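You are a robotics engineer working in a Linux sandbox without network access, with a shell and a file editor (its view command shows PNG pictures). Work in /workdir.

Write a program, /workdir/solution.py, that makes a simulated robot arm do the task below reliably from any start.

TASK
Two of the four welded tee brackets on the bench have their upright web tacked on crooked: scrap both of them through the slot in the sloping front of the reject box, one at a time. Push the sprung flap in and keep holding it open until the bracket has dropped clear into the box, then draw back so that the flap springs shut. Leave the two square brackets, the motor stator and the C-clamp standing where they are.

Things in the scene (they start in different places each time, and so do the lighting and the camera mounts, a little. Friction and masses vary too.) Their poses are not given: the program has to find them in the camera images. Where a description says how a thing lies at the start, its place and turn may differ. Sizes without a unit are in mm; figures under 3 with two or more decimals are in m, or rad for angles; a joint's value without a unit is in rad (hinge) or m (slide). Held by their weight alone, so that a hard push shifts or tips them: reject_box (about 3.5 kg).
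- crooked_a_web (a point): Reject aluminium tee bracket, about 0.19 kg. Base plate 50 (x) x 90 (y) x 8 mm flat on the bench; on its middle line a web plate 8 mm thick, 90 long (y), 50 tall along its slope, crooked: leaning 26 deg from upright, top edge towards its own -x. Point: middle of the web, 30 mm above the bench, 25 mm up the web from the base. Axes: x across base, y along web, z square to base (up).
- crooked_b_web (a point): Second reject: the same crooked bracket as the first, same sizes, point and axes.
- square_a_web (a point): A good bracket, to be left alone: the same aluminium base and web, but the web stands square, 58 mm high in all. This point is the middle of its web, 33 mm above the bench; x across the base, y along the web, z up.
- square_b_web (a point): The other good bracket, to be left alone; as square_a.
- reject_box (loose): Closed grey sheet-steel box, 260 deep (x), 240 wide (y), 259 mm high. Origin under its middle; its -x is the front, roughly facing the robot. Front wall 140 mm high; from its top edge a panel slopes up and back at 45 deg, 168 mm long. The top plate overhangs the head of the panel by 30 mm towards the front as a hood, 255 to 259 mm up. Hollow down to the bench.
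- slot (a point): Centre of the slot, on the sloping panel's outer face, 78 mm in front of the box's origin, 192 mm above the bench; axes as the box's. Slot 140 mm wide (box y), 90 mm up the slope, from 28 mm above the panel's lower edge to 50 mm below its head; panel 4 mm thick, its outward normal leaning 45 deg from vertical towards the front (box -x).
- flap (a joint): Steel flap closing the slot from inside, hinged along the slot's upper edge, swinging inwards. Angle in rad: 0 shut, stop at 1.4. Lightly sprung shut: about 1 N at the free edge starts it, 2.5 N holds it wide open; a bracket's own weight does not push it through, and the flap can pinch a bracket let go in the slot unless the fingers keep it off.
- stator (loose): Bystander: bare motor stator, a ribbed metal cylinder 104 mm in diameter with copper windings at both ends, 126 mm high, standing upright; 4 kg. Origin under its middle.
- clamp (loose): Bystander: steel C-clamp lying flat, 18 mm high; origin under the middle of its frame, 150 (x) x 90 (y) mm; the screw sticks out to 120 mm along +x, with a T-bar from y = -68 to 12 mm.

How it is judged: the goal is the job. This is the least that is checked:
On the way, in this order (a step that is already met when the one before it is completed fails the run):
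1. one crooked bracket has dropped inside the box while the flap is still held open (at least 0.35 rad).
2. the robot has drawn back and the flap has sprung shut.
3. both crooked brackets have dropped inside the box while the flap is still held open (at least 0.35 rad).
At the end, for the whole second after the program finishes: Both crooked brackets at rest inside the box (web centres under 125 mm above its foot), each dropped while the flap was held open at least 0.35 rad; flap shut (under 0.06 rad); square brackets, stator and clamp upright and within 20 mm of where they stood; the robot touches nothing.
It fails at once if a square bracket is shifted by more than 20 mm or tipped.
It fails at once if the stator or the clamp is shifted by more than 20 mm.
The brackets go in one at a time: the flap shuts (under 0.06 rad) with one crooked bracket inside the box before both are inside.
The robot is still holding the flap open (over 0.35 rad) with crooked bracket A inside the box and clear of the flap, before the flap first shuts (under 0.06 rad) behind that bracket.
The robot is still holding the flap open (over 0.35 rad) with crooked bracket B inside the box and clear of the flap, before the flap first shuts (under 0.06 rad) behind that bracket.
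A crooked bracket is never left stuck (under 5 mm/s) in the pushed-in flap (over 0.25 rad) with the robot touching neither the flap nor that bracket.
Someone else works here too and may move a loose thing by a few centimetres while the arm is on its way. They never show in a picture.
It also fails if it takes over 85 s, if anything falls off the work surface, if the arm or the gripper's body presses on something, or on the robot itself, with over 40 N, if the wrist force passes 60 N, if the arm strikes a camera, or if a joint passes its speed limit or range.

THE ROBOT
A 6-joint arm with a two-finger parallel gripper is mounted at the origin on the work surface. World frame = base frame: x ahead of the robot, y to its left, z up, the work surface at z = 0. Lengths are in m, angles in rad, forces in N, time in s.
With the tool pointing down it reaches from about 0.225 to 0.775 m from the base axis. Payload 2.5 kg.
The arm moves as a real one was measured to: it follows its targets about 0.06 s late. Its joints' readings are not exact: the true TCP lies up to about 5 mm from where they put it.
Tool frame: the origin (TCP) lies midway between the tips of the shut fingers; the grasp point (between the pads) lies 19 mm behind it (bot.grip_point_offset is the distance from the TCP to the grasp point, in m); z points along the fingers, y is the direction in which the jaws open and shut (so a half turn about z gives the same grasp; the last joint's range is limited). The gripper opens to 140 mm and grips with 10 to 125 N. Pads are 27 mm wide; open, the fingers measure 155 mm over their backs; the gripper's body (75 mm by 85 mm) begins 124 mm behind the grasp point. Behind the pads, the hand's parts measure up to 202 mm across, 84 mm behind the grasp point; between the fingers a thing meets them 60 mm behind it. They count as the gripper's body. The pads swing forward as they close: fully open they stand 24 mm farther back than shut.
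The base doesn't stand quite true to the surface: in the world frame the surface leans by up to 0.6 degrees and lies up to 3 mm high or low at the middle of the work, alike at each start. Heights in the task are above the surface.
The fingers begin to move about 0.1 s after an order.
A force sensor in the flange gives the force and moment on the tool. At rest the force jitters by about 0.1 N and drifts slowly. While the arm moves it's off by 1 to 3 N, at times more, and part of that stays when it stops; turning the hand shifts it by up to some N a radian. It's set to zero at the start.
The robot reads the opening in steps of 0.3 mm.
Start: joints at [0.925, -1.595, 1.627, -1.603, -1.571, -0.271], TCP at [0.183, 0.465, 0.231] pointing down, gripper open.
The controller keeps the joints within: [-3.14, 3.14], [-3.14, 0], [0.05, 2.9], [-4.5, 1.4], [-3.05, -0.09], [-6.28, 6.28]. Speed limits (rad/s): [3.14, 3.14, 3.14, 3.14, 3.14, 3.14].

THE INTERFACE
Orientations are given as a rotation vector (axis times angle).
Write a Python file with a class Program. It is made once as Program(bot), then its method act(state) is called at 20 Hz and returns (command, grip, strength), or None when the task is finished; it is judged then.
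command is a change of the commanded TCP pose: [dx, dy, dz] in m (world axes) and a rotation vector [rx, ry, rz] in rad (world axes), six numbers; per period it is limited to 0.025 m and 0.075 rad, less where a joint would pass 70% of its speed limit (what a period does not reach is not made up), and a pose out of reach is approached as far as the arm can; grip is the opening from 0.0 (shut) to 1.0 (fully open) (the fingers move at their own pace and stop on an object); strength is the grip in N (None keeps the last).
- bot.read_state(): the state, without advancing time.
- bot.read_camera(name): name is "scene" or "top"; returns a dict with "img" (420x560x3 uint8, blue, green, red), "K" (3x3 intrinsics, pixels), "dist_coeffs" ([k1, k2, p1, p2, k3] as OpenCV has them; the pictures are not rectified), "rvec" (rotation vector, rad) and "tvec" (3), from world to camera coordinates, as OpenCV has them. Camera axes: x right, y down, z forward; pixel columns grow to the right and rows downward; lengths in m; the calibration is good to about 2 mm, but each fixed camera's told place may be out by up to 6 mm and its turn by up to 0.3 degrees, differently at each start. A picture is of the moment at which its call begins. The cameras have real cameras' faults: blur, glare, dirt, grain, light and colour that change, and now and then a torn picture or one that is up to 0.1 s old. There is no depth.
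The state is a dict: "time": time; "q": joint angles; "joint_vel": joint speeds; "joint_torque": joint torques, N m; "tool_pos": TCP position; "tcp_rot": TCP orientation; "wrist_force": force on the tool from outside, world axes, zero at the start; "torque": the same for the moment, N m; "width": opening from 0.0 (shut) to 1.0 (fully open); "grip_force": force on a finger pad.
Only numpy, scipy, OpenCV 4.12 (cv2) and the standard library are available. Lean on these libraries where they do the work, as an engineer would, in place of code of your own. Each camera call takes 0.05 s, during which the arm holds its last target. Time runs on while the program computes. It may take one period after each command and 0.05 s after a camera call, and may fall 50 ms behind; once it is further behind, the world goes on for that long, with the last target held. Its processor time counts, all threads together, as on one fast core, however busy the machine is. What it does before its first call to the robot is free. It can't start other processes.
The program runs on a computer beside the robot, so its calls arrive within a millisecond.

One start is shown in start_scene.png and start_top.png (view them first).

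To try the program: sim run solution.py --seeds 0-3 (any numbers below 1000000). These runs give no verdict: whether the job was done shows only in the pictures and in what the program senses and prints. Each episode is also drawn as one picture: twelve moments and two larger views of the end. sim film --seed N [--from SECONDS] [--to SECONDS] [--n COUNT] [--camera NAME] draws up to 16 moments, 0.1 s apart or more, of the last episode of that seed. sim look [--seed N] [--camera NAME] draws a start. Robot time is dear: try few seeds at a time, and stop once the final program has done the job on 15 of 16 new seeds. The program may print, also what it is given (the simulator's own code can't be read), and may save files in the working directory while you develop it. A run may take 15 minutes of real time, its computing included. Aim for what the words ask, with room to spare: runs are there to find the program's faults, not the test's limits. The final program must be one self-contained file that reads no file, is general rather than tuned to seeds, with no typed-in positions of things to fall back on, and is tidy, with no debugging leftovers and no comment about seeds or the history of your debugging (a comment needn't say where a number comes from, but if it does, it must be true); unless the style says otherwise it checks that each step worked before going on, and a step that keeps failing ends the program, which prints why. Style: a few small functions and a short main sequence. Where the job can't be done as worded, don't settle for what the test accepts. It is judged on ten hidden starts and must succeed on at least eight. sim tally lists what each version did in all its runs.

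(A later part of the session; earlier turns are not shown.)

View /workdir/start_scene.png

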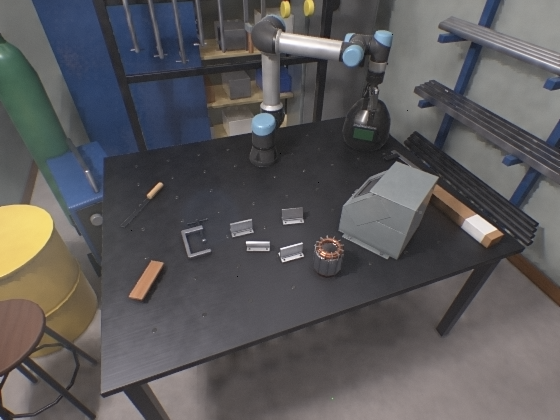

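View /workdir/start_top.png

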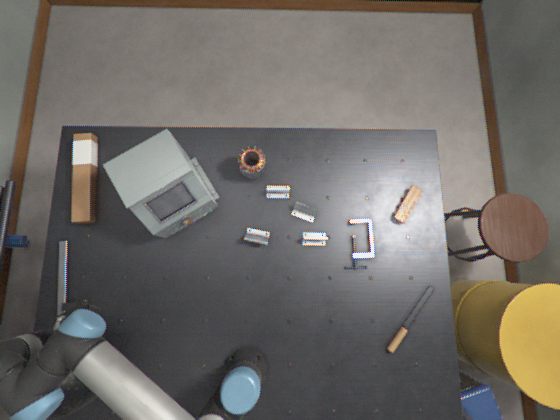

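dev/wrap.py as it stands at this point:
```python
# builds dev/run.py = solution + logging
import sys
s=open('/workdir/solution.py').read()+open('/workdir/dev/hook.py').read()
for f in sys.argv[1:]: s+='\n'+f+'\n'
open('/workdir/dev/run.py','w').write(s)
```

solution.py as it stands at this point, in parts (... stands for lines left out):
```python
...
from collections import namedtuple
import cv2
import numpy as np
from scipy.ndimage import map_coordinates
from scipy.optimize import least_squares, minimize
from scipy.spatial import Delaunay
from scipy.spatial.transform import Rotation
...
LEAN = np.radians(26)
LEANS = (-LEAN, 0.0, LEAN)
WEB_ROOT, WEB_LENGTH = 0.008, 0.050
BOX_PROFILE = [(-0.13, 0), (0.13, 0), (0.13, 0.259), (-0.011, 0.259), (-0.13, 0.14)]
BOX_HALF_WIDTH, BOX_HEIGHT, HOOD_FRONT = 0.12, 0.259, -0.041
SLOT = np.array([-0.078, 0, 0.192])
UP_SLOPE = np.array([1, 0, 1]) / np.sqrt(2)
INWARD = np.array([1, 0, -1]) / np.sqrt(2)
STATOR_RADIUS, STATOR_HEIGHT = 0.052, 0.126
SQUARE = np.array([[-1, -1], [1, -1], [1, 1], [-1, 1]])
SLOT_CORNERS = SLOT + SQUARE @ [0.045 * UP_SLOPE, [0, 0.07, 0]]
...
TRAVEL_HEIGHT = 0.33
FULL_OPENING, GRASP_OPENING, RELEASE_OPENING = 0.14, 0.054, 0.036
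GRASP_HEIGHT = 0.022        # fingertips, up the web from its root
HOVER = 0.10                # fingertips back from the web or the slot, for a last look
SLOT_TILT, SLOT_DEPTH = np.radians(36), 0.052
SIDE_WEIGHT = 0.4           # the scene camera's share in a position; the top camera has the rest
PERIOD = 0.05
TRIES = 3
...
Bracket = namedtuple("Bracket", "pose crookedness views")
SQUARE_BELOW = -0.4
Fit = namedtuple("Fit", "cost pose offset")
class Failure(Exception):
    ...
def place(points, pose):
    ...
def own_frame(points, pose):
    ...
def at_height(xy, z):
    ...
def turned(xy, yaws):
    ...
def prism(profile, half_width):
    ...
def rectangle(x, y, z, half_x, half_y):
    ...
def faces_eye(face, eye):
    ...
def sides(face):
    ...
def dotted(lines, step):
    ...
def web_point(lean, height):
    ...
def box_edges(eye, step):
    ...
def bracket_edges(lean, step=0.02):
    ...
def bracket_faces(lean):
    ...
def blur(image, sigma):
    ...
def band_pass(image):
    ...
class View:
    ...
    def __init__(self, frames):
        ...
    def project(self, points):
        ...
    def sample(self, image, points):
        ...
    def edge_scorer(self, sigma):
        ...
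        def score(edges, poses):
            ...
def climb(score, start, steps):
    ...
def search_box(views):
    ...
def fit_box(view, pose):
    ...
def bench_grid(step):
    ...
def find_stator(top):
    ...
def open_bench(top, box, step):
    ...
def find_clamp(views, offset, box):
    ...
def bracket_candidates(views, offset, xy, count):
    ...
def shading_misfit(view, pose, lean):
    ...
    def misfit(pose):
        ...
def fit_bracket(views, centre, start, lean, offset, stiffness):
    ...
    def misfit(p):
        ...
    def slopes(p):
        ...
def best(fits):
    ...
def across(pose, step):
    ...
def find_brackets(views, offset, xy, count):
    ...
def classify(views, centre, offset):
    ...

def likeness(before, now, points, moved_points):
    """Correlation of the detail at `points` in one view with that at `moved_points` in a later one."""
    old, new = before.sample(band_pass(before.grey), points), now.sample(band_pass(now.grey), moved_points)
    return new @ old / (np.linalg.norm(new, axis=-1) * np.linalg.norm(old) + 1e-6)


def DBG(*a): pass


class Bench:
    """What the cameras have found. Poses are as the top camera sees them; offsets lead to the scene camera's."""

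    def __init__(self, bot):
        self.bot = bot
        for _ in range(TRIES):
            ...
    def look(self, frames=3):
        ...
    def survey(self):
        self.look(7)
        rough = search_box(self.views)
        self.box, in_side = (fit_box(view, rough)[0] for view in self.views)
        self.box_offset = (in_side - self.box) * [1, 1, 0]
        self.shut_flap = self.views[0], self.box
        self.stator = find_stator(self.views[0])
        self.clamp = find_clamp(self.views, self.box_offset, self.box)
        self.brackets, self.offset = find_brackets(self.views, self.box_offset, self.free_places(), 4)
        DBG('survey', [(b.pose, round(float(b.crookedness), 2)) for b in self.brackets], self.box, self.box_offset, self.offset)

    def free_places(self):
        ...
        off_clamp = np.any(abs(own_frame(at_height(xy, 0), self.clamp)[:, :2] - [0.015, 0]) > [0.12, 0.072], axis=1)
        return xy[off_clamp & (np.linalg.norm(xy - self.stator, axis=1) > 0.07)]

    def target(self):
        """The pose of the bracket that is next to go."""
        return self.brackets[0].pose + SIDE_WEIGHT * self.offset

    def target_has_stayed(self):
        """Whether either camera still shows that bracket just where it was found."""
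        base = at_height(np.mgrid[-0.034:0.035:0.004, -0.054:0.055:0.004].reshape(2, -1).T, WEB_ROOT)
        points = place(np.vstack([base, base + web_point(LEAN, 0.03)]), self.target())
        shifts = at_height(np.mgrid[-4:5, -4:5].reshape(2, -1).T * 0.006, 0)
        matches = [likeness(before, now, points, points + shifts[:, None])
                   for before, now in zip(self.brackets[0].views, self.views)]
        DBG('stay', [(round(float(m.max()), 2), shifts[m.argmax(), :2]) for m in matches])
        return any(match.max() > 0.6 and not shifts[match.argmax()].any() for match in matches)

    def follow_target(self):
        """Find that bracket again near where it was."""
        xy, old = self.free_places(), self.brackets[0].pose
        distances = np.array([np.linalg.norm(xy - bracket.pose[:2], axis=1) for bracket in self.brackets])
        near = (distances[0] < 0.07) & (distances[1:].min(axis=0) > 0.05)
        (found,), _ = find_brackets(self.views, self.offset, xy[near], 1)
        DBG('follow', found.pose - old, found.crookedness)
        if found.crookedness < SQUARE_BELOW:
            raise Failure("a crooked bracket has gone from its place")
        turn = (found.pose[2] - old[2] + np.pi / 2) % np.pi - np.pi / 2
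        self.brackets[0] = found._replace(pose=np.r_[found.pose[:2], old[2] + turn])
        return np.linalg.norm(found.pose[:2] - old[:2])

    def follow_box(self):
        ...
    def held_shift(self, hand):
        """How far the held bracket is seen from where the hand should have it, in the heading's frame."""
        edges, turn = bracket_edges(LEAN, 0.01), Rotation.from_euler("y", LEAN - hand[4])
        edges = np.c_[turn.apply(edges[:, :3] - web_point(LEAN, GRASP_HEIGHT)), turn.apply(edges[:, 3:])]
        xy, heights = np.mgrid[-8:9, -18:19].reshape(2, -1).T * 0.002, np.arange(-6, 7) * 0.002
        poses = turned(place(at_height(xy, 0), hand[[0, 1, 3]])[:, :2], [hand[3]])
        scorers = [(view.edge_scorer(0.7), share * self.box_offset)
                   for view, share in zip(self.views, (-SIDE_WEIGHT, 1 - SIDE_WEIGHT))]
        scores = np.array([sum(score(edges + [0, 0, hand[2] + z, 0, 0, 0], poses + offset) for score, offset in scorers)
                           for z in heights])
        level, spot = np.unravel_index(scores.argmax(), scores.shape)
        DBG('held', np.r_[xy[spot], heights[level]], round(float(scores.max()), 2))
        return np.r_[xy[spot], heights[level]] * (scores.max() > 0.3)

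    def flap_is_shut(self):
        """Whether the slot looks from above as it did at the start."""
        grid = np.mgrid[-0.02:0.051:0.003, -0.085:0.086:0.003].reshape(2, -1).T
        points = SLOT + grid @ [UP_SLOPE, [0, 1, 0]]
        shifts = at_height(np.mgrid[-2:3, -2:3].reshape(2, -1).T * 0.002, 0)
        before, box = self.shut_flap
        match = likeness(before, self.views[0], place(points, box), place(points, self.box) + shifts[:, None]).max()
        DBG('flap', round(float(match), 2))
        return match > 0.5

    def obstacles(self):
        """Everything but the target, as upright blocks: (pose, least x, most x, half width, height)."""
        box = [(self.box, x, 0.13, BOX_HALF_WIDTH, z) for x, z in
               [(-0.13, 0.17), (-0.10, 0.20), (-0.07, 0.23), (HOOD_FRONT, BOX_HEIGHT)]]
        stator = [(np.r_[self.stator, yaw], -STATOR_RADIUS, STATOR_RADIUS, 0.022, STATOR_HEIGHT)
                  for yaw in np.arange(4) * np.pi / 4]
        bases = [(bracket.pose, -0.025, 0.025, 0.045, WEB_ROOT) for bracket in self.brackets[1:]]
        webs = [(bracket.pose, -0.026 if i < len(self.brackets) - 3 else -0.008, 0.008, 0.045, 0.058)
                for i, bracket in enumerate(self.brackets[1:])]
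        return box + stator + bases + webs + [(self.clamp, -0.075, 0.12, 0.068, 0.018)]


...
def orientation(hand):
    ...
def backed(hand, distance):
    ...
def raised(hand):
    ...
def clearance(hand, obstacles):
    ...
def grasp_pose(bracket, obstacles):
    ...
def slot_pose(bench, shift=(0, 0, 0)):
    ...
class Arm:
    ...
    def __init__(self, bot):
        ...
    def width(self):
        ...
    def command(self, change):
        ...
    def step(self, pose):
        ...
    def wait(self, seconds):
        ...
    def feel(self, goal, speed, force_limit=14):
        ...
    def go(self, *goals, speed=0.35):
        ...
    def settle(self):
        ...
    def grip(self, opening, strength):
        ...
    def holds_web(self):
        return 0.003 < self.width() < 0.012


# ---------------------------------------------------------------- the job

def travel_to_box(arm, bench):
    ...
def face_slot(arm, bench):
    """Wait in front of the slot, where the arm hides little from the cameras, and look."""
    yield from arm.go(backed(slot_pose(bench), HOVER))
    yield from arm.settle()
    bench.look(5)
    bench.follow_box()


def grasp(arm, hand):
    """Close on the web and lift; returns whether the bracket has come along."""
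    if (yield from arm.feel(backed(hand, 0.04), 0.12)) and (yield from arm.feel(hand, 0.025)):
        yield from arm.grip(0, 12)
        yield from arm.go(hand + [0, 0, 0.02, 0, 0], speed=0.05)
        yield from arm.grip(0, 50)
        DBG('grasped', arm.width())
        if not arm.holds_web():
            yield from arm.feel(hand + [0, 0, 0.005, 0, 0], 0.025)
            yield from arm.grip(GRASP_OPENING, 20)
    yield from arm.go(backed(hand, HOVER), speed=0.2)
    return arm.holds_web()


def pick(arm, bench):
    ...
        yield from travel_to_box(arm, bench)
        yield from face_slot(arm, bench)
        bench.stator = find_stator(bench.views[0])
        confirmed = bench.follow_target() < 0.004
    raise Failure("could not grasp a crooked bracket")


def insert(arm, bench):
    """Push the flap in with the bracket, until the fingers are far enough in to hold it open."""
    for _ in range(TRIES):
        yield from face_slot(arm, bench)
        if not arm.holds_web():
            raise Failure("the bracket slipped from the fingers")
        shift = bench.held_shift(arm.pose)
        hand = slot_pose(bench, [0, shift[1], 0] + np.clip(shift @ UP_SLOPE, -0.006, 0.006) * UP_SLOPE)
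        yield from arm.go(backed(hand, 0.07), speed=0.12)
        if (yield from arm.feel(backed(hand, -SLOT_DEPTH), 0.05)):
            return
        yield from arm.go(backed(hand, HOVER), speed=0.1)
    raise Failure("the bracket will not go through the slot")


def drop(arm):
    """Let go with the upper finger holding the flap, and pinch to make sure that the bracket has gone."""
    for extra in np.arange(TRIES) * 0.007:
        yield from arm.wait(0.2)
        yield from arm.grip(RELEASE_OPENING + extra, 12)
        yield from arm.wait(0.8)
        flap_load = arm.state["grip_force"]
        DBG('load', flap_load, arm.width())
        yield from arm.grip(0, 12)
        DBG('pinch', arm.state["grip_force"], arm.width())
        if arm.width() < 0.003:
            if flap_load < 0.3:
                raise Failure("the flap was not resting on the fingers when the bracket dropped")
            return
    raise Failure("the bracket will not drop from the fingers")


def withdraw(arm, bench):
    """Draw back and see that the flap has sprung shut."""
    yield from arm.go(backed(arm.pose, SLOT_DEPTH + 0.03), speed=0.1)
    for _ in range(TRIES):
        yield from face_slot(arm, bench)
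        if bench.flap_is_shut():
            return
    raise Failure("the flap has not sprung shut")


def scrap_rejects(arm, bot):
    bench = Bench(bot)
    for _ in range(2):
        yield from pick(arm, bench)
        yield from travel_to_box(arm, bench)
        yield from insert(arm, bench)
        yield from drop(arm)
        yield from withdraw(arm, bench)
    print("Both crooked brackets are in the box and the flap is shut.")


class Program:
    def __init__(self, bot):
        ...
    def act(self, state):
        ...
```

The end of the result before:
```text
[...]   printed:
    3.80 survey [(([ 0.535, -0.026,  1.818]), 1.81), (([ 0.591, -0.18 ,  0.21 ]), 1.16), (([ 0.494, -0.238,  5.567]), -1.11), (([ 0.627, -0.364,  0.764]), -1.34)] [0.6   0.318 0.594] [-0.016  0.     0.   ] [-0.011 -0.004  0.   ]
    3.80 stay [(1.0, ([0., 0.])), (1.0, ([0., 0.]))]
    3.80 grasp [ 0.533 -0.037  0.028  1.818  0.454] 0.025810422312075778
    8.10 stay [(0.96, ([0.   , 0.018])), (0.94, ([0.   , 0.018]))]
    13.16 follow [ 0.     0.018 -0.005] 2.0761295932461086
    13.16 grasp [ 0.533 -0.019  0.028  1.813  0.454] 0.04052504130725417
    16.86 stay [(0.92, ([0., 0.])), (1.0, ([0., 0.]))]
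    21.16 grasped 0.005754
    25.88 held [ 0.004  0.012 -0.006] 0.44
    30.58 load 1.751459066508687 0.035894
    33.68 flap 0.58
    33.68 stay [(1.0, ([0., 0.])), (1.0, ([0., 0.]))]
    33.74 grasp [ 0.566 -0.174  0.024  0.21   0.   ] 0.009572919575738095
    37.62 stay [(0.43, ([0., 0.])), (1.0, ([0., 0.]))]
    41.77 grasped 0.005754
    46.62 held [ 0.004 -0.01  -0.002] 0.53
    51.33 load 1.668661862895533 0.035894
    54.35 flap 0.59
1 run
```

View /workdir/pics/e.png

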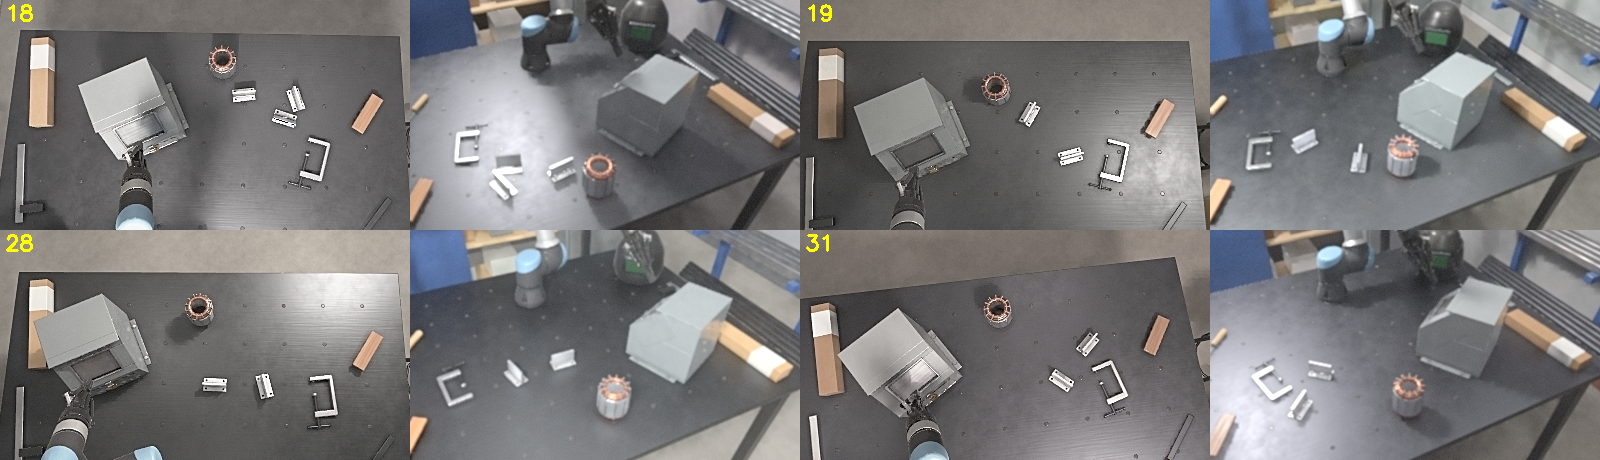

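```bash
cd /workdir; cat > dev/w.py <<'E'
import pickle,glob,sys,numpy as np
np.set_printoptions(precision=1,suppress=True,linewidth=220)
for f in sorted(glob.glob('data/run*.pkl'))[3:]:
    L,S,E=pickle.load(open(f,'rb'));T=np.array([l[0]['time'] for l in L])
    for t,e in E:
        if e=='pinch':
            i=np.argmin(abs(T-t));p0=L[i][0]['tool_pos']
            print(f[-9:],' '.join('%.0f:%.1f'%(52-1000*np.linalg.norm(l[0]['tool_pos']-p0),l[0]['grip_force']) for l in L[i+2:i+20]))
E
python3 dev/w.py
python3 - <<'E'
import pickle,glob,numpy as np
np.set_printoptions(precision=3,suppress=True)
U=[((0.641,0.32),6.6,(.631,-.11)),((0.611,0.21),6.4,(.522,-.208)),((.612,.267),32.1,(.661,-.285)),((.574,.137),10.8,(.52,-.285)),((.584,.231),13.8,(.566,-.331)),((.6,.318),7.1,(.535,-.026))]
import sys; sys.path.insert(0,'/workdir')
from solution import *
for f in sorted(glob.glob('/workdir/data/run*.pkl'))[3:]:
    L,S,E=pickle.load(open(f,'rb'));T=np.array([l[0]['time'] for l in L])
    v=[View([s[2] for s in S[:6] if s[1]==n]) for n in ('top','scene')]; b=fit_box(v[0],search_box(v))[0]
    for bb,t,p in U:
        if np.linalg.norm(b[:2]-bb)<.004:
            print(t,[round(np.linalg.norm(L[np.argmin(abs(T-t+d))][0]['tool_pos']-[*p,.02]),3) for d in (1,.5,.25,0)],L[np.argmin(abs(T-t))][0]['tool_pos']-[*p,0])
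E
```

```text
30311.pkl 52:1.3 51:1.3 50:1.3 47:1.3 43:1.3 39:1.3 34:1.3 29:1.3 24:1.2 19:1.2 14:1.1 9:1.0 5:0.8 -0:0.0 -5:0.0 -10:0.0 -15:0.0 -19:0.0
30311.pkl 52:1.3 51:1.3 50:1.2 47:1.2 43:1.2 39:1.2 34:1.2 29:1.2 24:1.2 19:1.1 14:1.0 9:0.9 5:0.8 -0:0.0 -5:0.0 -10:0.0 -15:0.0 -19:0.0
89609.pkl 52:1.2 51:1.2 50:1.2 47:1.2 43:1.2 39:1.2 34:1.2 29:1.2 24:1.2 19:1.2 14:1.1 9:1.0 5:0.9 -0:0.0 -5:0.0 -10:0.0 -15:0.0 -19:0.0
89609.pkl 52:1.3 51:1.3 50:1.3 47:1.3 43:1.3 39:1.3 34:1.3 29:1.3 24:1.3 19:1.3 14:1.2 10:1.1 5:1.0 -0:0.0 -5:0.0 -10:0.0 -15:0.0 -19:0.0
90569.pkl 52:1.3 51:1.3 50:1.2 47:1.2 43:1.2 39:1.2 34:1.2 29:1.2 24:1.2 19:1.1 14:1.0 9:0.9 5:0.0 -0:0.0 -5:0.0 -10:0.0 -15:0.0 -19:0.0
90569.pkl 52:1.3 51:1.3 50:1.3 47:1.3 43:1.3 39:1.3 34:1.3 29:1.3 24:1.2 19:1.1 14:1.1 9:0.9 5:0.0 -0:0.0 -5:0.0 -10:0.0 -15:0.0 -19:0.0
05432.pkl 52:1.3 51:1.3 50:1.3 47:1.3 43:1.3 39:1.3 34:1.3 29:1.3 24:1.2 19:1.2 14:1.1 9:1.0 5:0.9 -0:0.0 -5:0.0 -10:0.0 -15:0.0 -19:0.0
05432.pkl 52:1.3 51:1.3 50:1.3 47:1.3 43:1.3 39:1.3 34:1.3 29:1.3 24:1.2 19:1.2 14:1.1 9:1.0 5:0.9 -0:0.0 -5:0.0 -10:0.0 -15:0.0 -19:0.0
16406.pkl 52:1.3 51:1.3 49:1.3 47:1.3 43:1.3 38:1.3 34:1.3 29:1.3 24:1.3 19:1.2 14:1.1 9:1.0 4:0.9 -0:0.0 -5:0.0 -10:0.0 -15:0.0 -19:0.0
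16406.pkl 52:1.3 51:1.3 49:1.2 47:1.2 43:1.3 38:1.3 34:1.3 29:1.3 24:1.2 19:1.2 14:1.1 9:1.0 4:0.9 -0:0.0 -5:0.0 -10:0.0 -15:0.0 -19:0.0
74625.pkl 52:1.3 51:1.3 50:1.3 47:1.3 43:1.3 39:1.3 34:1.3 29:1.3 24:1.3 19:1.2 14:1.1 9:1.0 5:0.9 -0:0.0 -5:0.0 -10:0.0 -15:0.0 -19:0.0
74625.pkl 52:1.2 51:1.2 50:1.2 47:1.2 43:1.2 39:1.2 34:1.2 29:1.2 24:1.1 19:1.1 14:1.0 9:0.9 5:0.8 -0:0.0 -5:0.0 -10:0.0 -15:0.0 -19:0.0
76757.pkl 52:1.3 51:1.3 50:1.3 47:1.3 43:1.3 39:1.3 34:1.3 29:1.3 24:1.3 19:1.2 14:1.2 9:1.1 5:0.9 -0:0.0 -5:0.0 -10:0.0 -15:0.0 -19:0.0
01200.pkl 52:1.3 51:1.3 50:1.2 47:1.2 43:1.2 38:1.2 34:1.2 29:1.2 24:1.2 19:1.1 14:1.1 9:0.9 5:0.8 -0:0.0 -5:0.0 -10:0.0 -15:0.0 -19:0.0
01200.pkl 52:1.3 51:1.3 50:1.2 47:1.2 43:1.2 38:1.3 34:1.3 29:1.2 24:1.2 19:1.1 14:1.1 9:0.9 5:0.8 -0:0.0 -5:0.0 -10:0.0 -15:0.0 -19:0.0
20773.pkl 52:1.2 51:1.2 50:1.2 47:1.2 43:1.2 39:1.2 34:1.2 29:1.2 24:1.2 19:1.1 14:1.0 9:0.9 5:0.8 -0:0.0 -5:0.0 -10:0.0 -15:0.0 -19:0.0
20773.pkl 52:1.3 51:1.3 50:1.3 47:1.3 43:1.3 39:1.3 34:1.3 29:1.3 24:1.3 19:1.2 14:1.1 9:1.0 5:0.9 -0:0.0 -5:0.0 -10:0.0 -15:0.0 -19:0.0
16238.pkl 52:1.3 51:1.3 50:1.3 47:1.3 43:1.3 39:1.3 34:1.3 29:1.3 24:1.3 19:1.3 14:1.2 9:1.1 5:0.9 -0:0.0 -5:0.0 -10:0.0 -15:0.0 -19:0.0
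16238.pkl 52:1.3 51:1.2 50:1.2 47:1.2 43:1.2 39:1.2 34:1.2 29:1.2 24:1.2 19:1.2 14:1.1 9:1.0 5:0.9 -0:0.0 -5:0.0 -10:0.0 -15:0.0 -19:0.0
6.4 [np.float64(0.405), np.float64(0.347), np.float64(0.339), np.float64(0.278)] [0.042 0.149 0.251]
6.6 [np.float64(0.319), np.float64(0.308), np.float64(0.247), np.float64(0.164)] [0.034 0.004 0.18 ]
10.8 [np.float64(0.365), np.float64(0.339), np.float64(0.287), np.float64(0.221)] [0.09  0.114 0.186]
32.1 [np.float64(0.347), np.float64(0.315), np.float64(0.285), np.float64(0.207)] [-0.057  0.007  0.219]
13.8 [np.float64(0.218), np.float64(0.212), np.float64(0.209), np.float64(0.207)] [-0.022  0.206  0.028]
7.1 [np.float64(0.324), np.float64(0.314), np.float64(0.297), np.float64(0.221)] [ 0.009 -0.053  0.234]
```

```bash
cd /workdir; python3 - <<'E'
s=open('solution.py').read()
def cut(a,b,new=''):
    global s
    i=s.index(a); j=s.index(b,i); s=s[:i]+new+s[j:]
def rep(a,b):
    global s
    assert a in s,a
    s=s.replace(a,b)
cut('    def flap_is_shut','    def obstacles')
rep('        self.shut_flap = self.views[0], self.box\n','')
cut('    def target_has_stayed','    def follow_target','''    def target_shift(self):
        """Roughly how far that bracket has moved since it was found, or None if neither camera shows it."""
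        base = at_height(np.mgrid[-0.034:0.035:0.004, -0.054:0.055:0.004].reshape(2, -1).T, WEB_ROOT)
        points = place(np.vstack([base, base + web_point(LEAN, 0.03)]), self.target())
        shifts = at_height(np.mgrid[-7:8, -7:8].reshape(2, -1).T * 0.006, 0)
        match = np.max([likeness(before, now, points, points + shifts[:, None])
                        for before, now in zip(self.brackets[0].views, self.views)], axis=0)
        DBG('stay', match.max(), shifts[match.argmax()])
        return np.linalg.norm(shifts[match.argmax()]) if match.max() > 0.65 else None

''')
rep('"""Find that bracket again near where it was."""','"""Find that bracket again near where it was; returns how far it has moved."""')
rep("np.mgrid[-8:9, -18:19]","np.mgrid[-8:9, -23:24]")
cut('def grasp(arm','def insert','''def target_shift_at(arm, bench):
    yield from arm.settle()
    bench.look()
    return bench.target_shift()


def grasp(arm, bench, hand):
    """Go down to the web, close on it and lift; returns whether the bracket has come along."""
    clear = (yield from arm.feel(backed(hand, 0.045), 0.12)) and ((yield from target_shift_at(arm, bench)) or 0) < 0.01
    if clear and (yield from arm.feel(hand, 0.025)):
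        # Close gently, and firmly only in the air, where the web is free to turn into line with the pads.
        yield from arm.grip(0, 12)
        yield from arm.go(hand + [0, 0, 0.02, 0, 0], speed=0.05)
        yield from arm.grip(0, 50)
        DBG('grasped', arm.width())
        if not arm.holds_web():
            yield from arm.feel(hand + [0, 0, 0.005, 0, 0], 0.025)
            yield from arm.grip(GRASP_OPENING, 20)
    yield from arm.go(backed(hand, HOVER), speed=0.2)
    return arm.holds_web()


def pick(arm, bench):
    """Lift the next crooked bracket by its web, finding it afresh if it has been moved."""
    if bench.target_shift() != 0:
        bench.follow_target()
    seen_twice = False
    for _ in range(TRIES + 1):
        hand = grasp_pose(bench.target(), bench.obstacles())
        DBG('grasp', hand, clearance(hand, bench.obstacles()))
        arm.opening = GRASP_OPENING
        yield from arm.go(raised(arm.pose), raised(backed(hand, HOVER)), backed(hand, HOVER))
        shift = yield from target_shift_at(arm, bench)
        # If the hand hides the bracket from both cameras, two agreeing looks from afar have to do.
        in_place = shift == 0 or (seen_twice and (shift or 0) < 0.01)
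        if in_place and (yield from grasp(arm, bench, hand)):
            bench.brackets.pop(0)
            return
        yield from travel_to_box(arm, bench)
        yield from face_slot(arm, bench)
        bench.stator = find_stator(bench.views[0])
        seen_twice = bench.follow_target() < 0.004
    raise Failure("could not grasp a crooked bracket")


''')
rep("target_shift_at","check_target")
rep('''def check_target(arm, bench):
''','''def check_target(arm, bench):
    """Stop and look; returns the target's shift."""
''')
rep('''        flap_load = arm.state["grip_force"]
        DBG('load', flap_load, arm.width())
''','''        held_open = arm.feels_flap()
''')
rep("if flap_load < 0.3:","if not held_open:")
rep('''        return 0.003 < self.width() < 0.012
''','''        return 0.003 < self.width() < 0.012

    def feels_flap(self):
        """Whether the empty fingers carry the load of the flap's spring."""
        return self.state["grip_force"] > 0.3
''')
cut('def withdraw','def scrap_rejects','''def withdraw(arm):
    """Draw back, and feel that the flap follows the fingertips all the way to the panel."""
    inside, followed = arm.pose, 0.0
    for command in arm.go(backed(inside, SLOT_DEPTH + 0.03), speed=0.07):
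        yield command
        if arm.feels_flap():
            followed = np.linalg.norm(arm.state["tool_pos"] - inside[:3])
    DBG('followed', followed)
    if arm.feels_flap() or followed < SLOT_DEPTH - 0.018:
        raise Failure("the flap has not sprung shut")


''')
rep("        yield from withdraw(arm, bench)\n","        yield from withdraw(arm)\n        yield from face_slot(arm, bench)\n")
open('dev/src.py','w').write(s)
E
sed -i 's#/workdir/solution.py#/workdir/dev/src.py#' dev/wrap.py
cat > dev/final.py <<'E'
import re
s=open('/workdir/dev/src.py').read()
s=s.replace("def DBG(*a): pass\n\n\n","")
open('/workdir/solution.py','w').write(re.sub(r"(?m)^ *DBG\(.*\n","",s))
E
python3 dev/final.py; python3 dev/wrap.py; for s in 18 22 11; do sim run dev/run.py --seeds $s | grep -vE " box | rough|pinch|drawn" | sed 's/ F \[.*//; s/array//g'; done; cat solution.py
```

```text
seed 18: ran (44.92 s, 8.62 s of it while the program computed)
  peaks (forces smoothed over 0.04 s; joint_speed as a share of its limit): {'wrist_N': 16.99, 'joint_speed': 0.57}; upsets: ['crooked_a was moved 35 mm at 13.7 s']
  printed:
    5.85 survey [(([ 0.538, -0.135,  4.526]), 1.27), (([ 0.566, -0.331,  5.986]), 0.65), (([ 0.672, -0.357,  1.89 ]), -0.95), (([ 0.688, -0.152,  0.097]), -1.53)] [0.584 0.231 0.447] [ 0.007  0.001 -0.   ] [0.01  0.001 0.   ]
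    5.85 stay 1.0 [0. 0. 0.]
    5.85 grasp [ 0.544 -0.125  0.028 -1.758  0.454] 0.05170149548228791
    10.15 stay 0.9983911 [0. 0. 0.]
    11.52 stay 0.8944722 [0. 0. 0.]
    15.22 grasped 0.005754
    20.68 held [0.004 0.    0.   ] 0.41
    27.33 followed 0.05074673365918734
    28.72 stay 0.9355756 [0.03  0.018 0.   ]
    29.69 follow [-0.011  0.03  -3.149] 1.4460937162501577
    29.69 grasp [ 0.55  -0.297  0.028 -0.304  0.454] 0.061014038677479
    33.71 stay 0.761228 [0. 0. 0.]
    35.06 stay 0.5571208 [0.006 0.    0.   ]
    36.86 bump [-2.341  1.542 13.883] [-0.002  0.     0.003  0.     0.   ]
    43.56 follow [ 0.034 -0.012 -0.002] -0.43103661715769226
    Stopped: a crooked bracket has gone from its place
1 run
seed 22: ran (52.54 s, 7.64 s of it while the program computed)
  peaks (forces smoothed over 0.04 s; joint_speed as a share of its limit): {'wrist_N': 5.83, 'joint_speed': 0.55}
  printed:
    7.00 survey [(([ 0.545, -0.293,  1.451]), 1.64), (([ 0.444, -0.132,  0.112]), 1.52), (([ 0.358, -0.198,  4.038]), -0.83), (([ 0.62 , -0.133,  1.012]), -2.3)] [0.667 0.252 0.661] [-0.005  0.007  0.   ] [-0.002  0.005  0.   ]
    7.00 stay 1.0000001 [0. 0. 0.]
    7.07 grasp [ 0.542 -0.311  0.023  1.451 -0.151] 0.00808459668563212
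    11.91 stay 0.9984979 [0. 0. 0.]
    13.30 stay 0.9852305 [0. 0. 0.]
    16.85 grasped 0.005754
    21.72 held [ 0.002  0.006 -0.002] 0.67
    28.37 followed 0.0473612892310139
    29.75 stay 0.999173 [0. 0. 0.]
    29.75 grasp [ 0.433 -0.131  0.028  0.112  0.454] 0.022413402930051663
    33.41 stay 0.9989472 [0. 0. 0.]
    34.78 stay 0.9941427 [0. 0. 0.]
    38.48 grasped 0.005754
    43.21 held [ 0.004  0.004 -0.004] 0.7
    49.86 followed 0.04735789544883969
1 run
seed 11: ran (49.78 s, 4.58 s of it while the program computed)
  peaks (forces smoothed over 0.04 s; joint_speed as a share of its limit): {'wrist_N': 4.77, 'joint_speed': 0.61}
  printed:
    4.08 survey [(([ 0.394, -0.174,  5.656]), 0.49), (([ 0.53 , -0.209,  6.162]), 0.28), (([ 0.451, -0.049,  0.904]), -1.48), (([ 0.646, -0.323,  3.222]), -2.32)] [0.623 0.335 0.418] [ 0.    -0.004  0.   ] [ 0.003 -0.005  0.   ]
    4.08 stay 1.0 [0. 0. 0.]
    4.08 grasp [ 0.387 -0.171  0.028 -0.628  0.454] 0.08103542517084102
    8.35 stay 0.9995649 [0. 0. 0.]
    9.77 stay 0.99120444 [0. 0. 0.]
    13.47 grasped 0.00548
    18.30 held [-0.004  0.006 -0.004] 0.5
    24.95 followed 0.04048638692902839
    26.27 stay 0.9975168 [0. 0. 0.]
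    26.35 grasp [ 0.521 -0.209  0.028 -0.121  0.454] 0.08888313834878481
    30.35 stay 0.9944415 [0. 0. 0.]
    31.73 stay 0.9828109 [0. 0. 0.]
    35.42 grasped 0.005754
    40.42 held [-0.004  0.006 -0.006] 0.49
    47.07 followed 0.04047949786348476
1 run
"""Scrap the two crooked tee brackets through the sprung flap of the reject box."""
from collections import namedtuple

import cv2
import numpy as np
from scipy.ndimage import map_coordinates
from scipy.optimize import least_squares, minimize
from scipy.spatial import Delaunay
from scipy.spatial.transform import Rotation

cv2.setNumThreads(1)

# Things on the bench have a pose (x, y, yaw); their shapes are given in their own frames.
LEAN = np.radians(26)
LEANS = (-LEAN, 0.0, LEAN)
WEB_ROOT, WEB_LENGTH = 0.008, 0.050
BOX_PROFILE = [(-0.13, 0), (0.13, 0), (0.13, 0.259), (-0.011, 0.259), (-0.13, 0.14)]
BOX_HALF_WIDTH, BOX_HEIGHT, HOOD_FRONT = 0.12, 0.259, -0.041
SLOT = np.array([-0.078, 0, 0.192])
UP_SLOPE = np.array([1, 0, 1]) / np.sqrt(2)
INWARD = np.array([1, 0, -1]) / np.sqrt(2)
STATOR_RADIUS, STATOR_HEIGHT = 0.052, 0.126
SQUARE = np.array([[-1, -1], [1, -1], [1, 1], [-1, 1]])
SLOT_CORNERS = SLOT + SQUARE @ [0.045 * UP_SLOPE, [0, 0.07, 0]]

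# The hand has a pose (x, y, z, heading, tilt): the jaws open along the heading, and a
# positive tilt swings the fingertips from straight down towards the heading.
TRAVEL_HEIGHT = 0.33
FULL_OPENING, GRASP_OPENING, RELEASE_OPENING = 0.14, 0.054, 0.036
GRASP_HEIGHT = 0.022        # fingertips, up the web from its root
HOVER = 0.10                # fingertips back from the web or the slot, for a last look
SLOT_TILT, SLOT_DEPTH = np.radians(36), 0.052
SIDE_WEIGHT = 0.4           # the scene camera's share in a position; the top camera has the rest
PERIOD = 0.05
TRIES = 3

# Crookedness is the log of how much better a crooked web explains the pictures than a square one.
Bracket = namedtuple("Bracket", "pose crookedness views")
SQUARE_BELOW = -0.4
Fit = namedtuple("Fit", "cost pose offset")


class Failure(Exception):
    """A step that could not be made to work."""


# ---------------------------------------------------------------- geometry

def place(points, pose):
    """World positions of a thing's points (n, 3) for one pose or an array of poses."""
    x, y, yaw = np.moveaxis(np.asarray(pose), -1, 0)[..., None]
    px, py, pz = np.asarray(points).T
    c, s = np.cos(yaw), np.sin(yaw)
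    return np.stack([x + c * px - s * py, y + s * px + c * py, pz + 0 * x], axis=-1)


def own_frame(points, pose):
    """The inverse of place."""
    return (points - [pose[0], pose[1], 0]) @ Rotation.from_euler("z", pose[2]).as_matrix()


def at_height(xy, z):
    return np.insert(xy, 2, z, axis=1)


def turned(xy, yaws):
    """Poses: each place with each yaw."""
    return np.vstack([np.insert(xy, 2, yaw, axis=1) for yaw in yaws])


def prism(profile, half_width):
    """Outward-wound faces of an anticlockwise (x, z) profile drawn out along y."""
    near, far = (np.insert(np.array(profile, float), 1, y, axis=1) for y in (-half_width, half_width))
    return [np.array([near[i], near[i - 1], far[i - 1], far[i]]) for i in range(len(near))] + [near, far[::-1]]


def rectangle(x, y, z, half_x, half_y):
    return np.c_[SQUARE * [half_x, half_y] + [x, y], np.full(4, z)]


def faces_eye(face, eye):
    return np.cross(face[1] - face[0], face[2] - face[1]) @ (eye - face[0]) > 0


def sides(face):
    return list(zip(face, np.roll(face, 1, axis=0)))


def dotted(lines, step):
    """Rows of (point, direction), about `step` apart, along the given line segments."""
    rows = []
    for a, b in lines:
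        length = np.linalg.norm(b - a)
        count = max(round(length / step), 1)
        rows += [np.r_[a + (b - a) * (i + 0.5) / count, (b - a) / length] for i in range(count)]
    return np.array(rows)


def web_point(lean, height):
    """The point `height` up the middle of a bracket's web."""
    return np.array([-height * np.sin(lean), 0, WEB_ROOT + height * np.cos(lean)])


def box_edges(eye, step):
    """The box's edges as an eye in the box's frame sees them."""
    body = [(a, b) for face in prism(BOX_PROFILE, BOX_HALF_WIDTH) if faces_eye(face, eye)
            for a, b in sides(face) if max(a[2], b[2]) > 0 and min(a[2], b[2]) < BOX_HEIGHT]
    edges = dotted(body + sides(SLOT_CORNERS) * int(faces_eye(SLOT_CORNERS, eye)), step)
    edges = edges[np.unique(edges[:, :3].round(4), axis=0, return_index=True)[1]]
    lid = rectangle((0.13 + HOOD_FRONT) / 2, 0, BOX_HEIGHT, (0.13 - HOOD_FRONT) / 2, BOX_HALF_WIDTH)
    sight = eye - edges[:, :3]
    at_lid = edges[:, :2] + sight[:, :2] * (BOX_HEIGHT - edges[:, 2:3]) / sight[:, 2:]
    hidden = np.all((at_lid > lid[0, :2]) & (at_lid < lid[2, :2]), axis=1)
    return np.vstack([edges[~hidden], dotted(sides(lid), step)])


def bracket_edges(lean, step=0.02):
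    """The outlines of a bracket's base and web."""
    root, top, end = web_point(lean, 0), web_point(lean, WEB_LENGTH), np.array([0, 0.045, 0])
    web = [(top - end, top + end), (root - end, top - end), (root + end, top + end)]
    return dotted(sides(rectangle(0, 0, WEB_ROOT, 0.025, 0.045)) + web, step)


def bracket_faces(lean):
    """A bracket's faces in drawing order, each a list of quadrilaterals of one shade."""
    root, top = web_point(lean, 0)[::2], web_point(lean, WEB_LENGTH)[::2]
    foot, across = [0.004 / np.cos(lean), 0], 0.004 * np.array([np.cos(lean), np.sin(lean)])
    base = prism([(-0.025, 0), (0.025, 0), (0.025, WEB_ROOT), (-0.025, WEB_ROOT)], 0.045)
    web = prism([root - foot, root + foot, top + across, top - across], 0.045)
    holes = [rectangle(x, y, WEB_ROOT, 0.003, 0.003) for x, y in SQUARE * [0.0155, 0.0335]]
    welds = [rectangle(0, 0, WEB_ROOT, 0.009, 0.043)]
    return [[face] for face in base] + [holes, welds] + [[face] for face in web]


# ---------------------------------------------------------------- vision

def blur(image, sigma):
    return cv2.GaussianBlur(image, (0, 0), sigma)


def band_pass(image):
    return blur(image, 0.8) - blur(image, 3)


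class View:
    """One camera's undistorted picture, averaged over frames with the outliers clipped."""

    def __init__(self, frames):
        camera = frames[0]
        stack = np.float32([cv2.cvtColor(frame["img"], cv2.COLOR_BGR2YCrCb)[..., :2] for frame in frames])
        middle = np.sort(stack, axis=0)[len(stack) // 2]
        mean = np.clip(stack, middle - 12, middle + 12).mean(axis=0)
        self.grey, self.red = cv2.split(cv2.undistort(mean, camera["K"], camera["dist_coeffs"]))
        turn = cv2.Rodrigues(camera["rvec"])[0]
        self.matrix = camera["K"] @ np.c_[turn, camera["tvec"]]
        self.eye = -turn.T @ camera["tvec"]
        # Edge strength (0 to 1) at twice the gradient's angle, so that dark and light sides count alike.
        down, right = np.gradient(blur(self.grey, 0.9))
        slope = np.hypot(down, right) + 1e-6
        self.edges = np.dstack([right ** 2 - down ** 2, 2 * right * down]) / (slope * (slope + 6))[..., None]

    def project(self, points):
        rays = points @ self.matrix[:, :3].T + self.matrix[:, 3]
        return rays[..., :2] / rays[..., 2:]

    def sample(self, image, points):
        return map_coordinates(image, np.moveaxis(self.project(points), -1, 0)[::-1], order=1)

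    def edge_scorer(self, sigma):
        """A function of (edges, poses): how well a model's edges lie on the picture's, up to 1."""
        cos, sin = cv2.split(blur(self.edges, sigma))

        def score(edges, poses):
            points = place(edges[:, :3], poses)
            along = self.project(place(edges[:, :3] + 0.002 * edges[:, 3:], poses)) - self.project(points)
            twice = 2 * np.arctan2(along[..., 1], along[..., 0])
            return -np.mean(self.sample(cos, points) * np.cos(twice) + self.sample(sin, points) * np.sin(twice), -1)
        return score


def climb(score, start, steps):
    """The local maximum of score, and its value."""
    simplex = start + np.vstack([np.zeros(len(steps)), np.diag(steps)])
    fit = minimize(lambda p: -score(p), start, method="Nelder-Mead",
                   options=dict(initial_simplex=simplex, xatol=3e-4, fatol=1e-2))
    return fit.x, -fit.fun


def search_box(views):
    """Rough pose of the box, anywhere within reach and roughly facing the robot."""
    radius, bearing, turn = np.mgrid[0.4:0.92:0.02, -1.2:1.2:0.03, -0.6:0.61:0.12].reshape(3, -1)
    poses = np.c_[radius * np.cos(bearing), radius * np.sin(bearing), bearing + turn]
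    scorers = [view.edge_scorer(3) for view in views]
    from_above = box_edges(np.array([-0.5, 0, views[0].eye[2]]), 0.06)
    poses = poses[np.argsort(-scorers[0](from_above, poses))[:40]]
    return max(poses, key=lambda pose: sum(score(box_edges(own_frame(view.eye, pose), 0.025), pose)
                                           for view, score in zip(views, scorers)))


def fit_box(view, pose):
    """The box's pose in one view, from a guess, and its edge score."""
    edges = box_edges(own_frame(view.eye, pose), 0.008)
    for sigma in (2.0, 0.5):
        score = view.edge_scorer(sigma)
        pose, quality = climb(lambda p: score(edges, p), pose, sigma * np.array([0.004, 0.004, 0.02]))
    return pose, quality


def bench_grid(step):
    """Places on the bench within the arm's reach."""
    xy = np.mgrid[0.2:0.85:step, -0.7:0.7:step].reshape(2, -1).T
    return xy[np.linalg.norm(xy, axis=1) < 0.85]


def find_stator(top):
    """The stator's place, from its ring of copper windings."""
    xy = bench_grid(0.008)
    turns = np.linspace(0, 2 * np.pi, 12, endpoint=False)
    circle, centres = np.c_[np.cos(turns), np.sin(turns), 0 * turns], at_height(xy, STATOR_HEIGHT)
    red = blur(top.red, 1.5)
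    bore, ring, outside = (top.sample(red, centres[:, None] + r * circle) for r in (0.008, 0.036, 0.075))
    return xy[np.argmax(np.percentile(ring - np.maximum(bore, outside), 25, axis=1))]


def open_bench(top, box, step):
    """Places on the bench that the box does not hide from the top camera."""
    xy = bench_grid(step)
    outline = Delaunay(top.project(place(np.vstack(prism(BOX_PROFILE, BOX_HALF_WIDTH + 0.03)), box)))
    return xy[outline.find_simplex(top.project(at_height(xy, 0))) < 0]


def find_clamp(views, offset, box):
    """The clamp's pose, from the three bars of its frame."""
    a, b, c, d = rectangle(0, 0, 0.018, 0.066, 0.036)
    bars = dotted([(b, c), (c, d), (d, a)], 0.025)
    poses = turned(open_bench(views[0], box, 0.012), np.arange(0, 2 * np.pi, 0.2))
    top, side = (view.edge_scorer(2.0) for view in views)
    poses = poses[np.argsort(-top(bars, poses))[:500]]
    return poses[np.argmax(top(bars, poses) + side(bars, poses + offset))]


def bracket_candidates(views, offset, xy, count):
    """The likeliest of the places xy for a bracket, each as its best pose for each of LEANS."""
    busy = [view.sample(blur(np.linalg.norm(view.edges, axis=2), 6), at_height(xy, 0.02)) for view in views]
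    xy = xy[np.argsort(-busy[0] * busy[1])[:1200]]
    poses = turned(xy, np.arange(0, np.pi, np.pi / 15))
    top, side = (view.edge_scorer(1.0) for view in views)
    scores = np.array([top(edges, poses) + side(edges, poses + offset) for edges in map(bracket_edges, LEANS)])
    candidates = []
    while len(candidates) < count and np.isfinite(scores.max()):
        distance = np.linalg.norm(poses[:, :2] - poses[scores.max(axis=0).argmax(), :2], axis=1)
        candidates.append(poses[np.where(distance < 0.02, scores, -np.inf).argmax(axis=1)])
        scores[:, distance < 0.06] = -np.inf
    return candidates


def shading_misfit(view, pose, lean):
    """A function of pose: what a flat-shaded bracket leaves unexplained of the unit-norm patch round `pose`."""
    size, fine = 45, 4
    centre = view.project(place([[0, 0, 0.025]], pose))[0].round()
    origin = centre - size // 2
    envelope = place(np.vstack([rectangle(0, 0, z, 0.026, 0.045) for z in (0, 0.055)]), pose)
    near = cv2.fillConvexPoly(np.zeros((size, size), np.uint8),
                              cv2.convexHull(np.int32(view.project(envelope) - origin + 0.5)), 1)
< truncated lines 323-419 >
...mp(self.views, self.box_offset, self.box)
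        self.brackets, self.offset = find_brackets(self.views, self.box_offset, self.free_places(), 4)

    def free_places(self):
        xy = open_bench(self.views[0], self.box, 0.007)
        off_clamp = np.any(abs(own_frame(at_height(xy, 0), self.clamp)[:, :2] - [0.015, 0]) > [0.12, 0.072], axis=1)
        return xy[off_clamp & (np.linalg.norm(xy - self.stator, axis=1) > 0.07)]

    def target(self):
        """The pose of the bracket that is next to go."""
        return self.brackets[0].pose + SIDE_WEIGHT * self.offset

    def target_shift(self):
        """Roughly how far that bracket has moved since it was found, or None if neither camera shows it."""
        base = at_height(np.mgrid[-0.034:0.035:0.004, -0.054:0.055:0.004].reshape(2, -1).T, WEB_ROOT)
        points = place(np.vstack([base, base + web_point(LEAN, 0.03)]), self.target())
        shifts = at_height(np.mgrid[-7:8, -7:8].reshape(2, -1).T * 0.006, 0)
        match = np.max([likeness(before, now, points, points + shifts[:, None])
                        for before, now in zip(self.brackets[0].views, self.views)], axis=0)
        return np.linalg.norm(shifts[match.argmax()]) if match.max() > 0.65 else None

    def follow_target(self):
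        """Find that bracket again near where it was; returns how far it has moved."""
        xy, old = self.free_places(), self.brackets[0].pose
        distances = np.array([np.linalg.norm(xy - bracket.pose[:2], axis=1) for bracket in self.brackets])
        near = (distances[0] < 0.07) & (distances[1:].min(axis=0) > 0.05)
        (found,), _ = find_brackets(self.views, self.offset, xy[near], 1)
        if found.crookedness < SQUARE_BELOW:
            raise Failure("a crooked bracket has gone from its place")
        turn = (found.pose[2] - old[2] + np.pi / 2) % np.pi - np.pi / 2
        self.brackets[0] = found._replace(pose=np.r_[found.pose[:2], old[2] + turn])
        return np.linalg.norm(found.pose[:2] - old[:2])

    def follow_box(self):
        """Find the box again near where it was."""
        poses = self.box + np.mgrid[-0.07:0.071:0.01, -0.07:0.071:0.01, -0.3:0.31:0.06].reshape(3, -1).T
        cameras = list(zip(self.views, (0, self.box_offset)))
        score = sum(view.edge_scorer(2)(box_edges(own_frame(view.eye, self.box), 0.03), poses + offset)
                    for view, offset in cameras)
        fits = [fit_box(view, poses[score.argmax()] + offset) for view, offset in cameras]
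        if max(quality for _, quality in fits) < 0.25:
            raise Failure("lost sight of the box")
        self.box = np.average([fits[0][0], fits[1][0] - self.box_offset], axis=0, weights=[q ** 2 for _, q in fits])

    def held_shift(self, hand):
        """How far the held bracket is seen from where the hand should have it, in the heading's frame."""
        edges, turn = bracket_edges(LEAN, 0.01), Rotation.from_euler("y", LEAN - hand[4])
        edges = np.c_[turn.apply(edges[:, :3] - web_point(LEAN, GRASP_HEIGHT)), turn.apply(edges[:, 3:])]
        xy, heights = np.mgrid[-8:9, -23:24].reshape(2, -1).T * 0.002, np.arange(-6, 7) * 0.002
        poses = turned(place(at_height(xy, 0), hand[[0, 1, 3]])[:, :2], [hand[3]])
        scorers = [(view.edge_scorer(0.7), share * self.box_offset)
                   for view, share in zip(self.views, (-SIDE_WEIGHT, 1 - SIDE_WEIGHT))]
        scores = np.array([sum(score(edges + [0, 0, hand[2] + z, 0, 0, 0], poses + offset) for score, offset in scorers)
                           for z in heights])
        level, spot = np.unravel_index(scores.argmax(), scores.shape)
        return np.r_[xy[spot], heights[level]] * (scores.max() > 0.3)

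    def obstacles(self):
        """Everything but the target, as upright blocks: (pose, least x, most x, half width, height)."""
        box = [(self.box, x, 0.13, BOX_HALF_WIDTH, z) for x, z in
               [(-0.13, 0.17), (-0.10, 0.20), (-0.07, 0.23), (HOOD_FRONT, BOX_HEIGHT)]]
        stator = [(np.r_[self.stator, yaw], -STATOR_RADIUS, STATOR_RADIUS, 0.022, STATOR_HEIGHT)
                  for yaw in np.arange(4) * np.pi / 4]
        bases = [(bracket.pose, -0.025, 0.025, 0.045, WEB_ROOT) for bracket in self.brackets[1:]]
        webs = [(bracket.pose, -0.026 if i < len(self.brackets) - 3 else -0.008, 0.008, 0.045, 0.058)
                for i, bracket in enumerate(self.brackets[1:])]
        return box + stator + bases + webs + [(self.clamp, -0.075, 0.12, 0.068, 0.018)]


# ---------------------------------------------------------------- hand poses

def orientation(hand):
    return Rotation.from_euler("ZY", [hand[3], -hand[4]]) * Rotation.from_matrix([[0, 1, 0], [1, 0, 0], [0, 0, -1]])


def backed(hand, distance):
    """The hand drawn back along its fingers."""
    return hand - np.r_[orientation(hand).apply([0, 0, distance]), 0, 0]


def raised(hand):
    """The hand upright above its place, clear of everything."""
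    return np.r_[hand[:2], TRAVEL_HEIGHT, hand[3], 0]


def clearance(hand, obstacles):
    """The least gap between the obstacles and the hand at its grasp opening."""
    back = np.arange(0, 0.34, 0.01)
    half_x = np.interp(back, [0.06, 0.08, 0.14, 0.24, 0.27], [0.014, 0.02, 0.038, 0.04, 0.055])
    half_y = np.interp(back, [0.06, 0.08, 0.17, 0.2, 0.27], [0.041, 0.058, 0.07, 0.045, 0.055])
    shape = np.vstack([np.c_[i * half_x, j * half_y, -back] for i in (-1, 0, 1) for j in (-1, -0.5, 0, 0.5, 1)])
    points = hand[:3] + orientation(hand).apply(shape)
    gaps = []
    for pose, front, rear, half_width, height in obstacles:
        local = own_frame(points, pose)
        beyond = np.maximum([front, -half_width, -1] - local, local - [rear, half_width, height])
        gaps.append(np.min(np.linalg.norm(beyond.clip(0), axis=1) + beyond.max(axis=1).clip(None, 0)))
    return min(gaps)


def grasp_pose(bracket, obstacles):
    """The hand on the middle of the web and in line with it, or as nearly so as room and reach allow."""
    heading = (bracket[2] + np.pi) % (2 * np.pi) - np.pi
    hands = []
    for along in (0, -0.012, 0.012):
        for tilt in np.linspace(LEAN, -LEAN / 3, 9):
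            overhang = (WEB_LENGTH - GRASP_HEIGHT) * np.sin(LEAN - tilt)
            tips = web_point(LEAN, GRASP_HEIGHT) + [-0.7 * overhang, along, -0.3 * overhang]
            hands.append(np.r_[place([tips], bracket)[0], heading, tilt])
    hands = [hand for hand in hands if np.linalg.norm(backed(hand, 0.34 + HOVER)[:2]) < 0.78]
    if not hands:
        raise Failure("a crooked bracket is out of reach")
    return max(hands, key=lambda hand: min(clearance(hand, obstacles), 0.02))


def slot_pose(bench, shift=(0, 0, 0)):
    """The fingertips at the middle of the slot, less a shift in the box's frame."""
    box = bench.box + SIDE_WEIGHT * bench.box_offset
    return np.r_[place([SLOT - shift], box)[0], box[2], SLOT_TILT]


# ---------------------------------------------------------------- motion

class Arm:
    """Motions, as generators of the controller's commands."""

    def __init__(self, bot):
        self.state = bot.read_state()
        self.opening, self.strength = FULL_OPENING, 20
        jaws = Rotation.from_rotvec(self.state["tcp_rot"]).apply([0, 1, 0])
        self.pose = np.r_[self.state["tool_pos"], np.arctan2(jaws[1], jaws[0]), 0]

    def width(self):
        return self.state["width"] * FULL_OPENING

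    def command(self, change):
        return change, self.opening / FULL_OPENING, self.strength

    def step(self, pose):
        before, self.pose = self.pose, pose
        return self.command(np.r_[pose[:3] - before[:3], (orientation(pose) * orientation(before).inv()).as_rotvec()])

    def wait(self, seconds):
        for _ in range(round(seconds / PERIOD)):
            yield self.command(np.zeros(6))

    def feel(self, goal, speed, force_limit=14):
        """Go straight to the goal. On meeting more than force_limit, step back and return False."""
        start, rest = self.pose, self.state["wrist_force"]
        cruise = max(np.linalg.norm(goal[:3] - start[:3]) / speed, np.linalg.norm(goal[3:] - start[3:]) / 1.2)
        pace = np.convolve(np.ones(int(cruise / PERIOD) + 1), np.hanning(9)[1:-1])
        path = start + np.outer(np.cumsum(pace) / pace.sum(), goal - start)
        for i, pose in enumerate(path):
            if np.linalg.norm(self.state["wrist_force"] - rest) > force_limit:
                for earlier in path[max(i - 9, 0):i][::-1][::2]:
                    yield self.step(earlier)
                return False
            yield self.step(pose)
        return True

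    def go(self, *goals, speed=0.35):
        for goal in goals:
            if not (yield from self.feel(goal, speed, force_limit=30)):
                raise Failure("the hand ran into something")

    def settle(self):
        """Come to rest, and make up whatever the controller's limits have cut from the moves."""
        for _ in range(8):
            yield from self.wait(0.2)
            shift = self.pose[:3] - self.state["tool_pos"]
            turn = (orientation(self.pose) * Rotation.from_rotvec(self.state["tcp_rot"]).inv()).as_rotvec()
            excess = max(np.linalg.norm(shift) / 0.002, np.linalg.norm(turn) / 0.01)
            if excess < 1:
                return
            steps = int(excess / 3) + 1
            for _ in range(steps):
                yield self.command(np.r_[shift, turn] / steps)
        raise Failure("the arm cannot reach its goal")

    def grip(self, opening, strength):
        """Move the fingers and wait until they have stopped."""
        self.opening, self.strength = opening, strength
        yield from self.wait(0.25)
        for _ in range(20):
            before = self.width()
            yield from self.wait(0.1)
            if abs(self.width() - before) < 0.0005:
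                return

    def holds_web(self):
        return 0.003 < self.width() < 0.012

    def feels_flap(self):
        """Whether the empty fingers carry the load of the flap's spring."""
        return self.state["grip_force"] > 0.3


# ---------------------------------------------------------------- the job

def travel_to_box(arm, bench):
    yield from arm.go(raised(arm.pose), raised(backed(slot_pose(bench), HOVER)) + [0, 0, 0, 0, SLOT_TILT / 2])


def face_slot(arm, bench):
    """Wait in front of the slot, where the arm hides little from the cameras, and look."""
    yield from arm.go(backed(slot_pose(bench), HOVER))
    yield from arm.settle()
    bench.look(5)
    bench.follow_box()


def check_target(arm, bench):
    """Stop and look; returns the target's shift."""
    yield from arm.settle()
    bench.look()
    return bench.target_shift()


def grasp(arm, bench, hand):
    """Go down to the web, close on it and lift; returns whether the bracket has come along."""
    clear = (yield from arm.feel(backed(hand, 0.045), 0.12)) and ((yield from check_target(arm, bench)) or 0) < 0.01
    if clear and (yield from arm.feel(hand, 0.025)):
        # Close gently, and firmly only in the air, where the web is free to turn into line with the pads.
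        yield from arm.grip(0, 12)
        yield from arm.go(hand + [0, 0, 0.02, 0, 0], speed=0.05)
        yield from arm.grip(0, 50)
        if not arm.holds_web():
            yield from arm.feel(hand + [0, 0, 0.005, 0, 0], 0.025)
            yield from arm.grip(GRASP_OPENING, 20)
    yield from arm.go(backed(hand, HOVER), speed=0.2)
    return arm.holds_web()


def pick(arm, bench):
    """Lift the next crooked bracket by its web, finding it afresh if it has been moved."""
    if bench.target_shift() != 0:
        bench.follow_target()
    seen_twice = False
    for _ in range(TRIES + 1):
        hand = grasp_pose(bench.target(), bench.obstacles())
        arm.opening = GRASP_OPENING
        yield from arm.go(raised(arm.pose), raised(backed(hand, HOVER)), backed(hand, HOVER))
        shift = yield from check_target(arm, bench)
        # If the hand hides the bracket from both cameras, two agreeing looks from afar have to do.
        in_place = shift == 0 or (seen_twice and (shift or 0) < 0.01)
        if in_place and (yield from grasp(arm, bench, hand)):
            bench.brackets.pop(0)
            return
        yield from travel_to_box(arm, bench)
        yield from face_slot(arm, bench)
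        bench.stator = find_stator(bench.views[0])
        seen_twice = bench.follow_target() < 0.004
    raise Failure("could not grasp a crooked bracket")


def insert(arm, bench):
    """Push the flap in with the bracket, until the fingers are far enough in to hold it open."""
    for _ in range(TRIES):
        yield from face_slot(arm, bench)
        if not arm.holds_web():
            raise Failure("the bracket slipped from the fingers")
        shift = bench.held_shift(arm.pose)
        hand = slot_pose(bench, [0, shift[1], 0] + np.clip(shift @ UP_SLOPE, -0.006, 0.006) * UP_SLOPE)
        yield from arm.go(backed(hand, 0.07), speed=0.12)
        if (yield from arm.feel(backed(hand, -SLOT_DEPTH), 0.05)):
            return
        yield from arm.go(backed(hand, HOVER), speed=0.1)
    raise Failure("the bracket will not go through the slot")


def drop(arm):
    """Let go with the upper finger holding the flap, and pinch to make sure that the bracket has gone."""
    for extra in np.arange(TRIES) * 0.007:
        yield from arm.wait(0.2)
        yield from arm.grip(RELEASE_OPENING + extra, 12)
        yield from arm.wait(0.8)
        held_open = arm.feels_flap()
        yield from arm.grip(0, 12)
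        if arm.width() < 0.003:
            if not held_open:
                raise Failure("the flap was not resting on the fingers when the bracket dropped")
            return
    raise Failure("the bracket will not drop from the fingers")


def withdraw(arm):
    """Draw back, and feel that the flap follows the fingertips all the way to the panel."""
    inside, followed = arm.pose, 0.0
    for command in arm.go(backed(inside, SLOT_DEPTH + 0.03), speed=0.07):
        yield command
        if arm.feels_flap():
            followed = np.linalg.norm(arm.state["tool_pos"] - inside[:3])
    if arm.feels_flap() or followed < SLOT_DEPTH - 0.018:
        raise Failure("the flap has not sprung shut")


def scrap_rejects(arm, bot):
    bench = Bench(bot)
    for _ in range(2):
        yield from pick(arm, bench)
        yield from travel_to_box(arm, bench)
        yield from insert(arm, bench)
        yield from drop(arm)
        yield from withdraw(arm)
        yield from face_slot(arm, bench)
    print("Both crooked brackets are in the box and the flap is shut.")


class Program:
    def __init__(self, bot):
        self.arm = Arm(bot)
        self.steps = scrap_rejects(self.arm, bot)

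    def act(self, state):
        self.arm.state = state
        try:
            return next(self.steps, None)
        except Failure as failure:
            print("Stopped:", failure)
            return None
```

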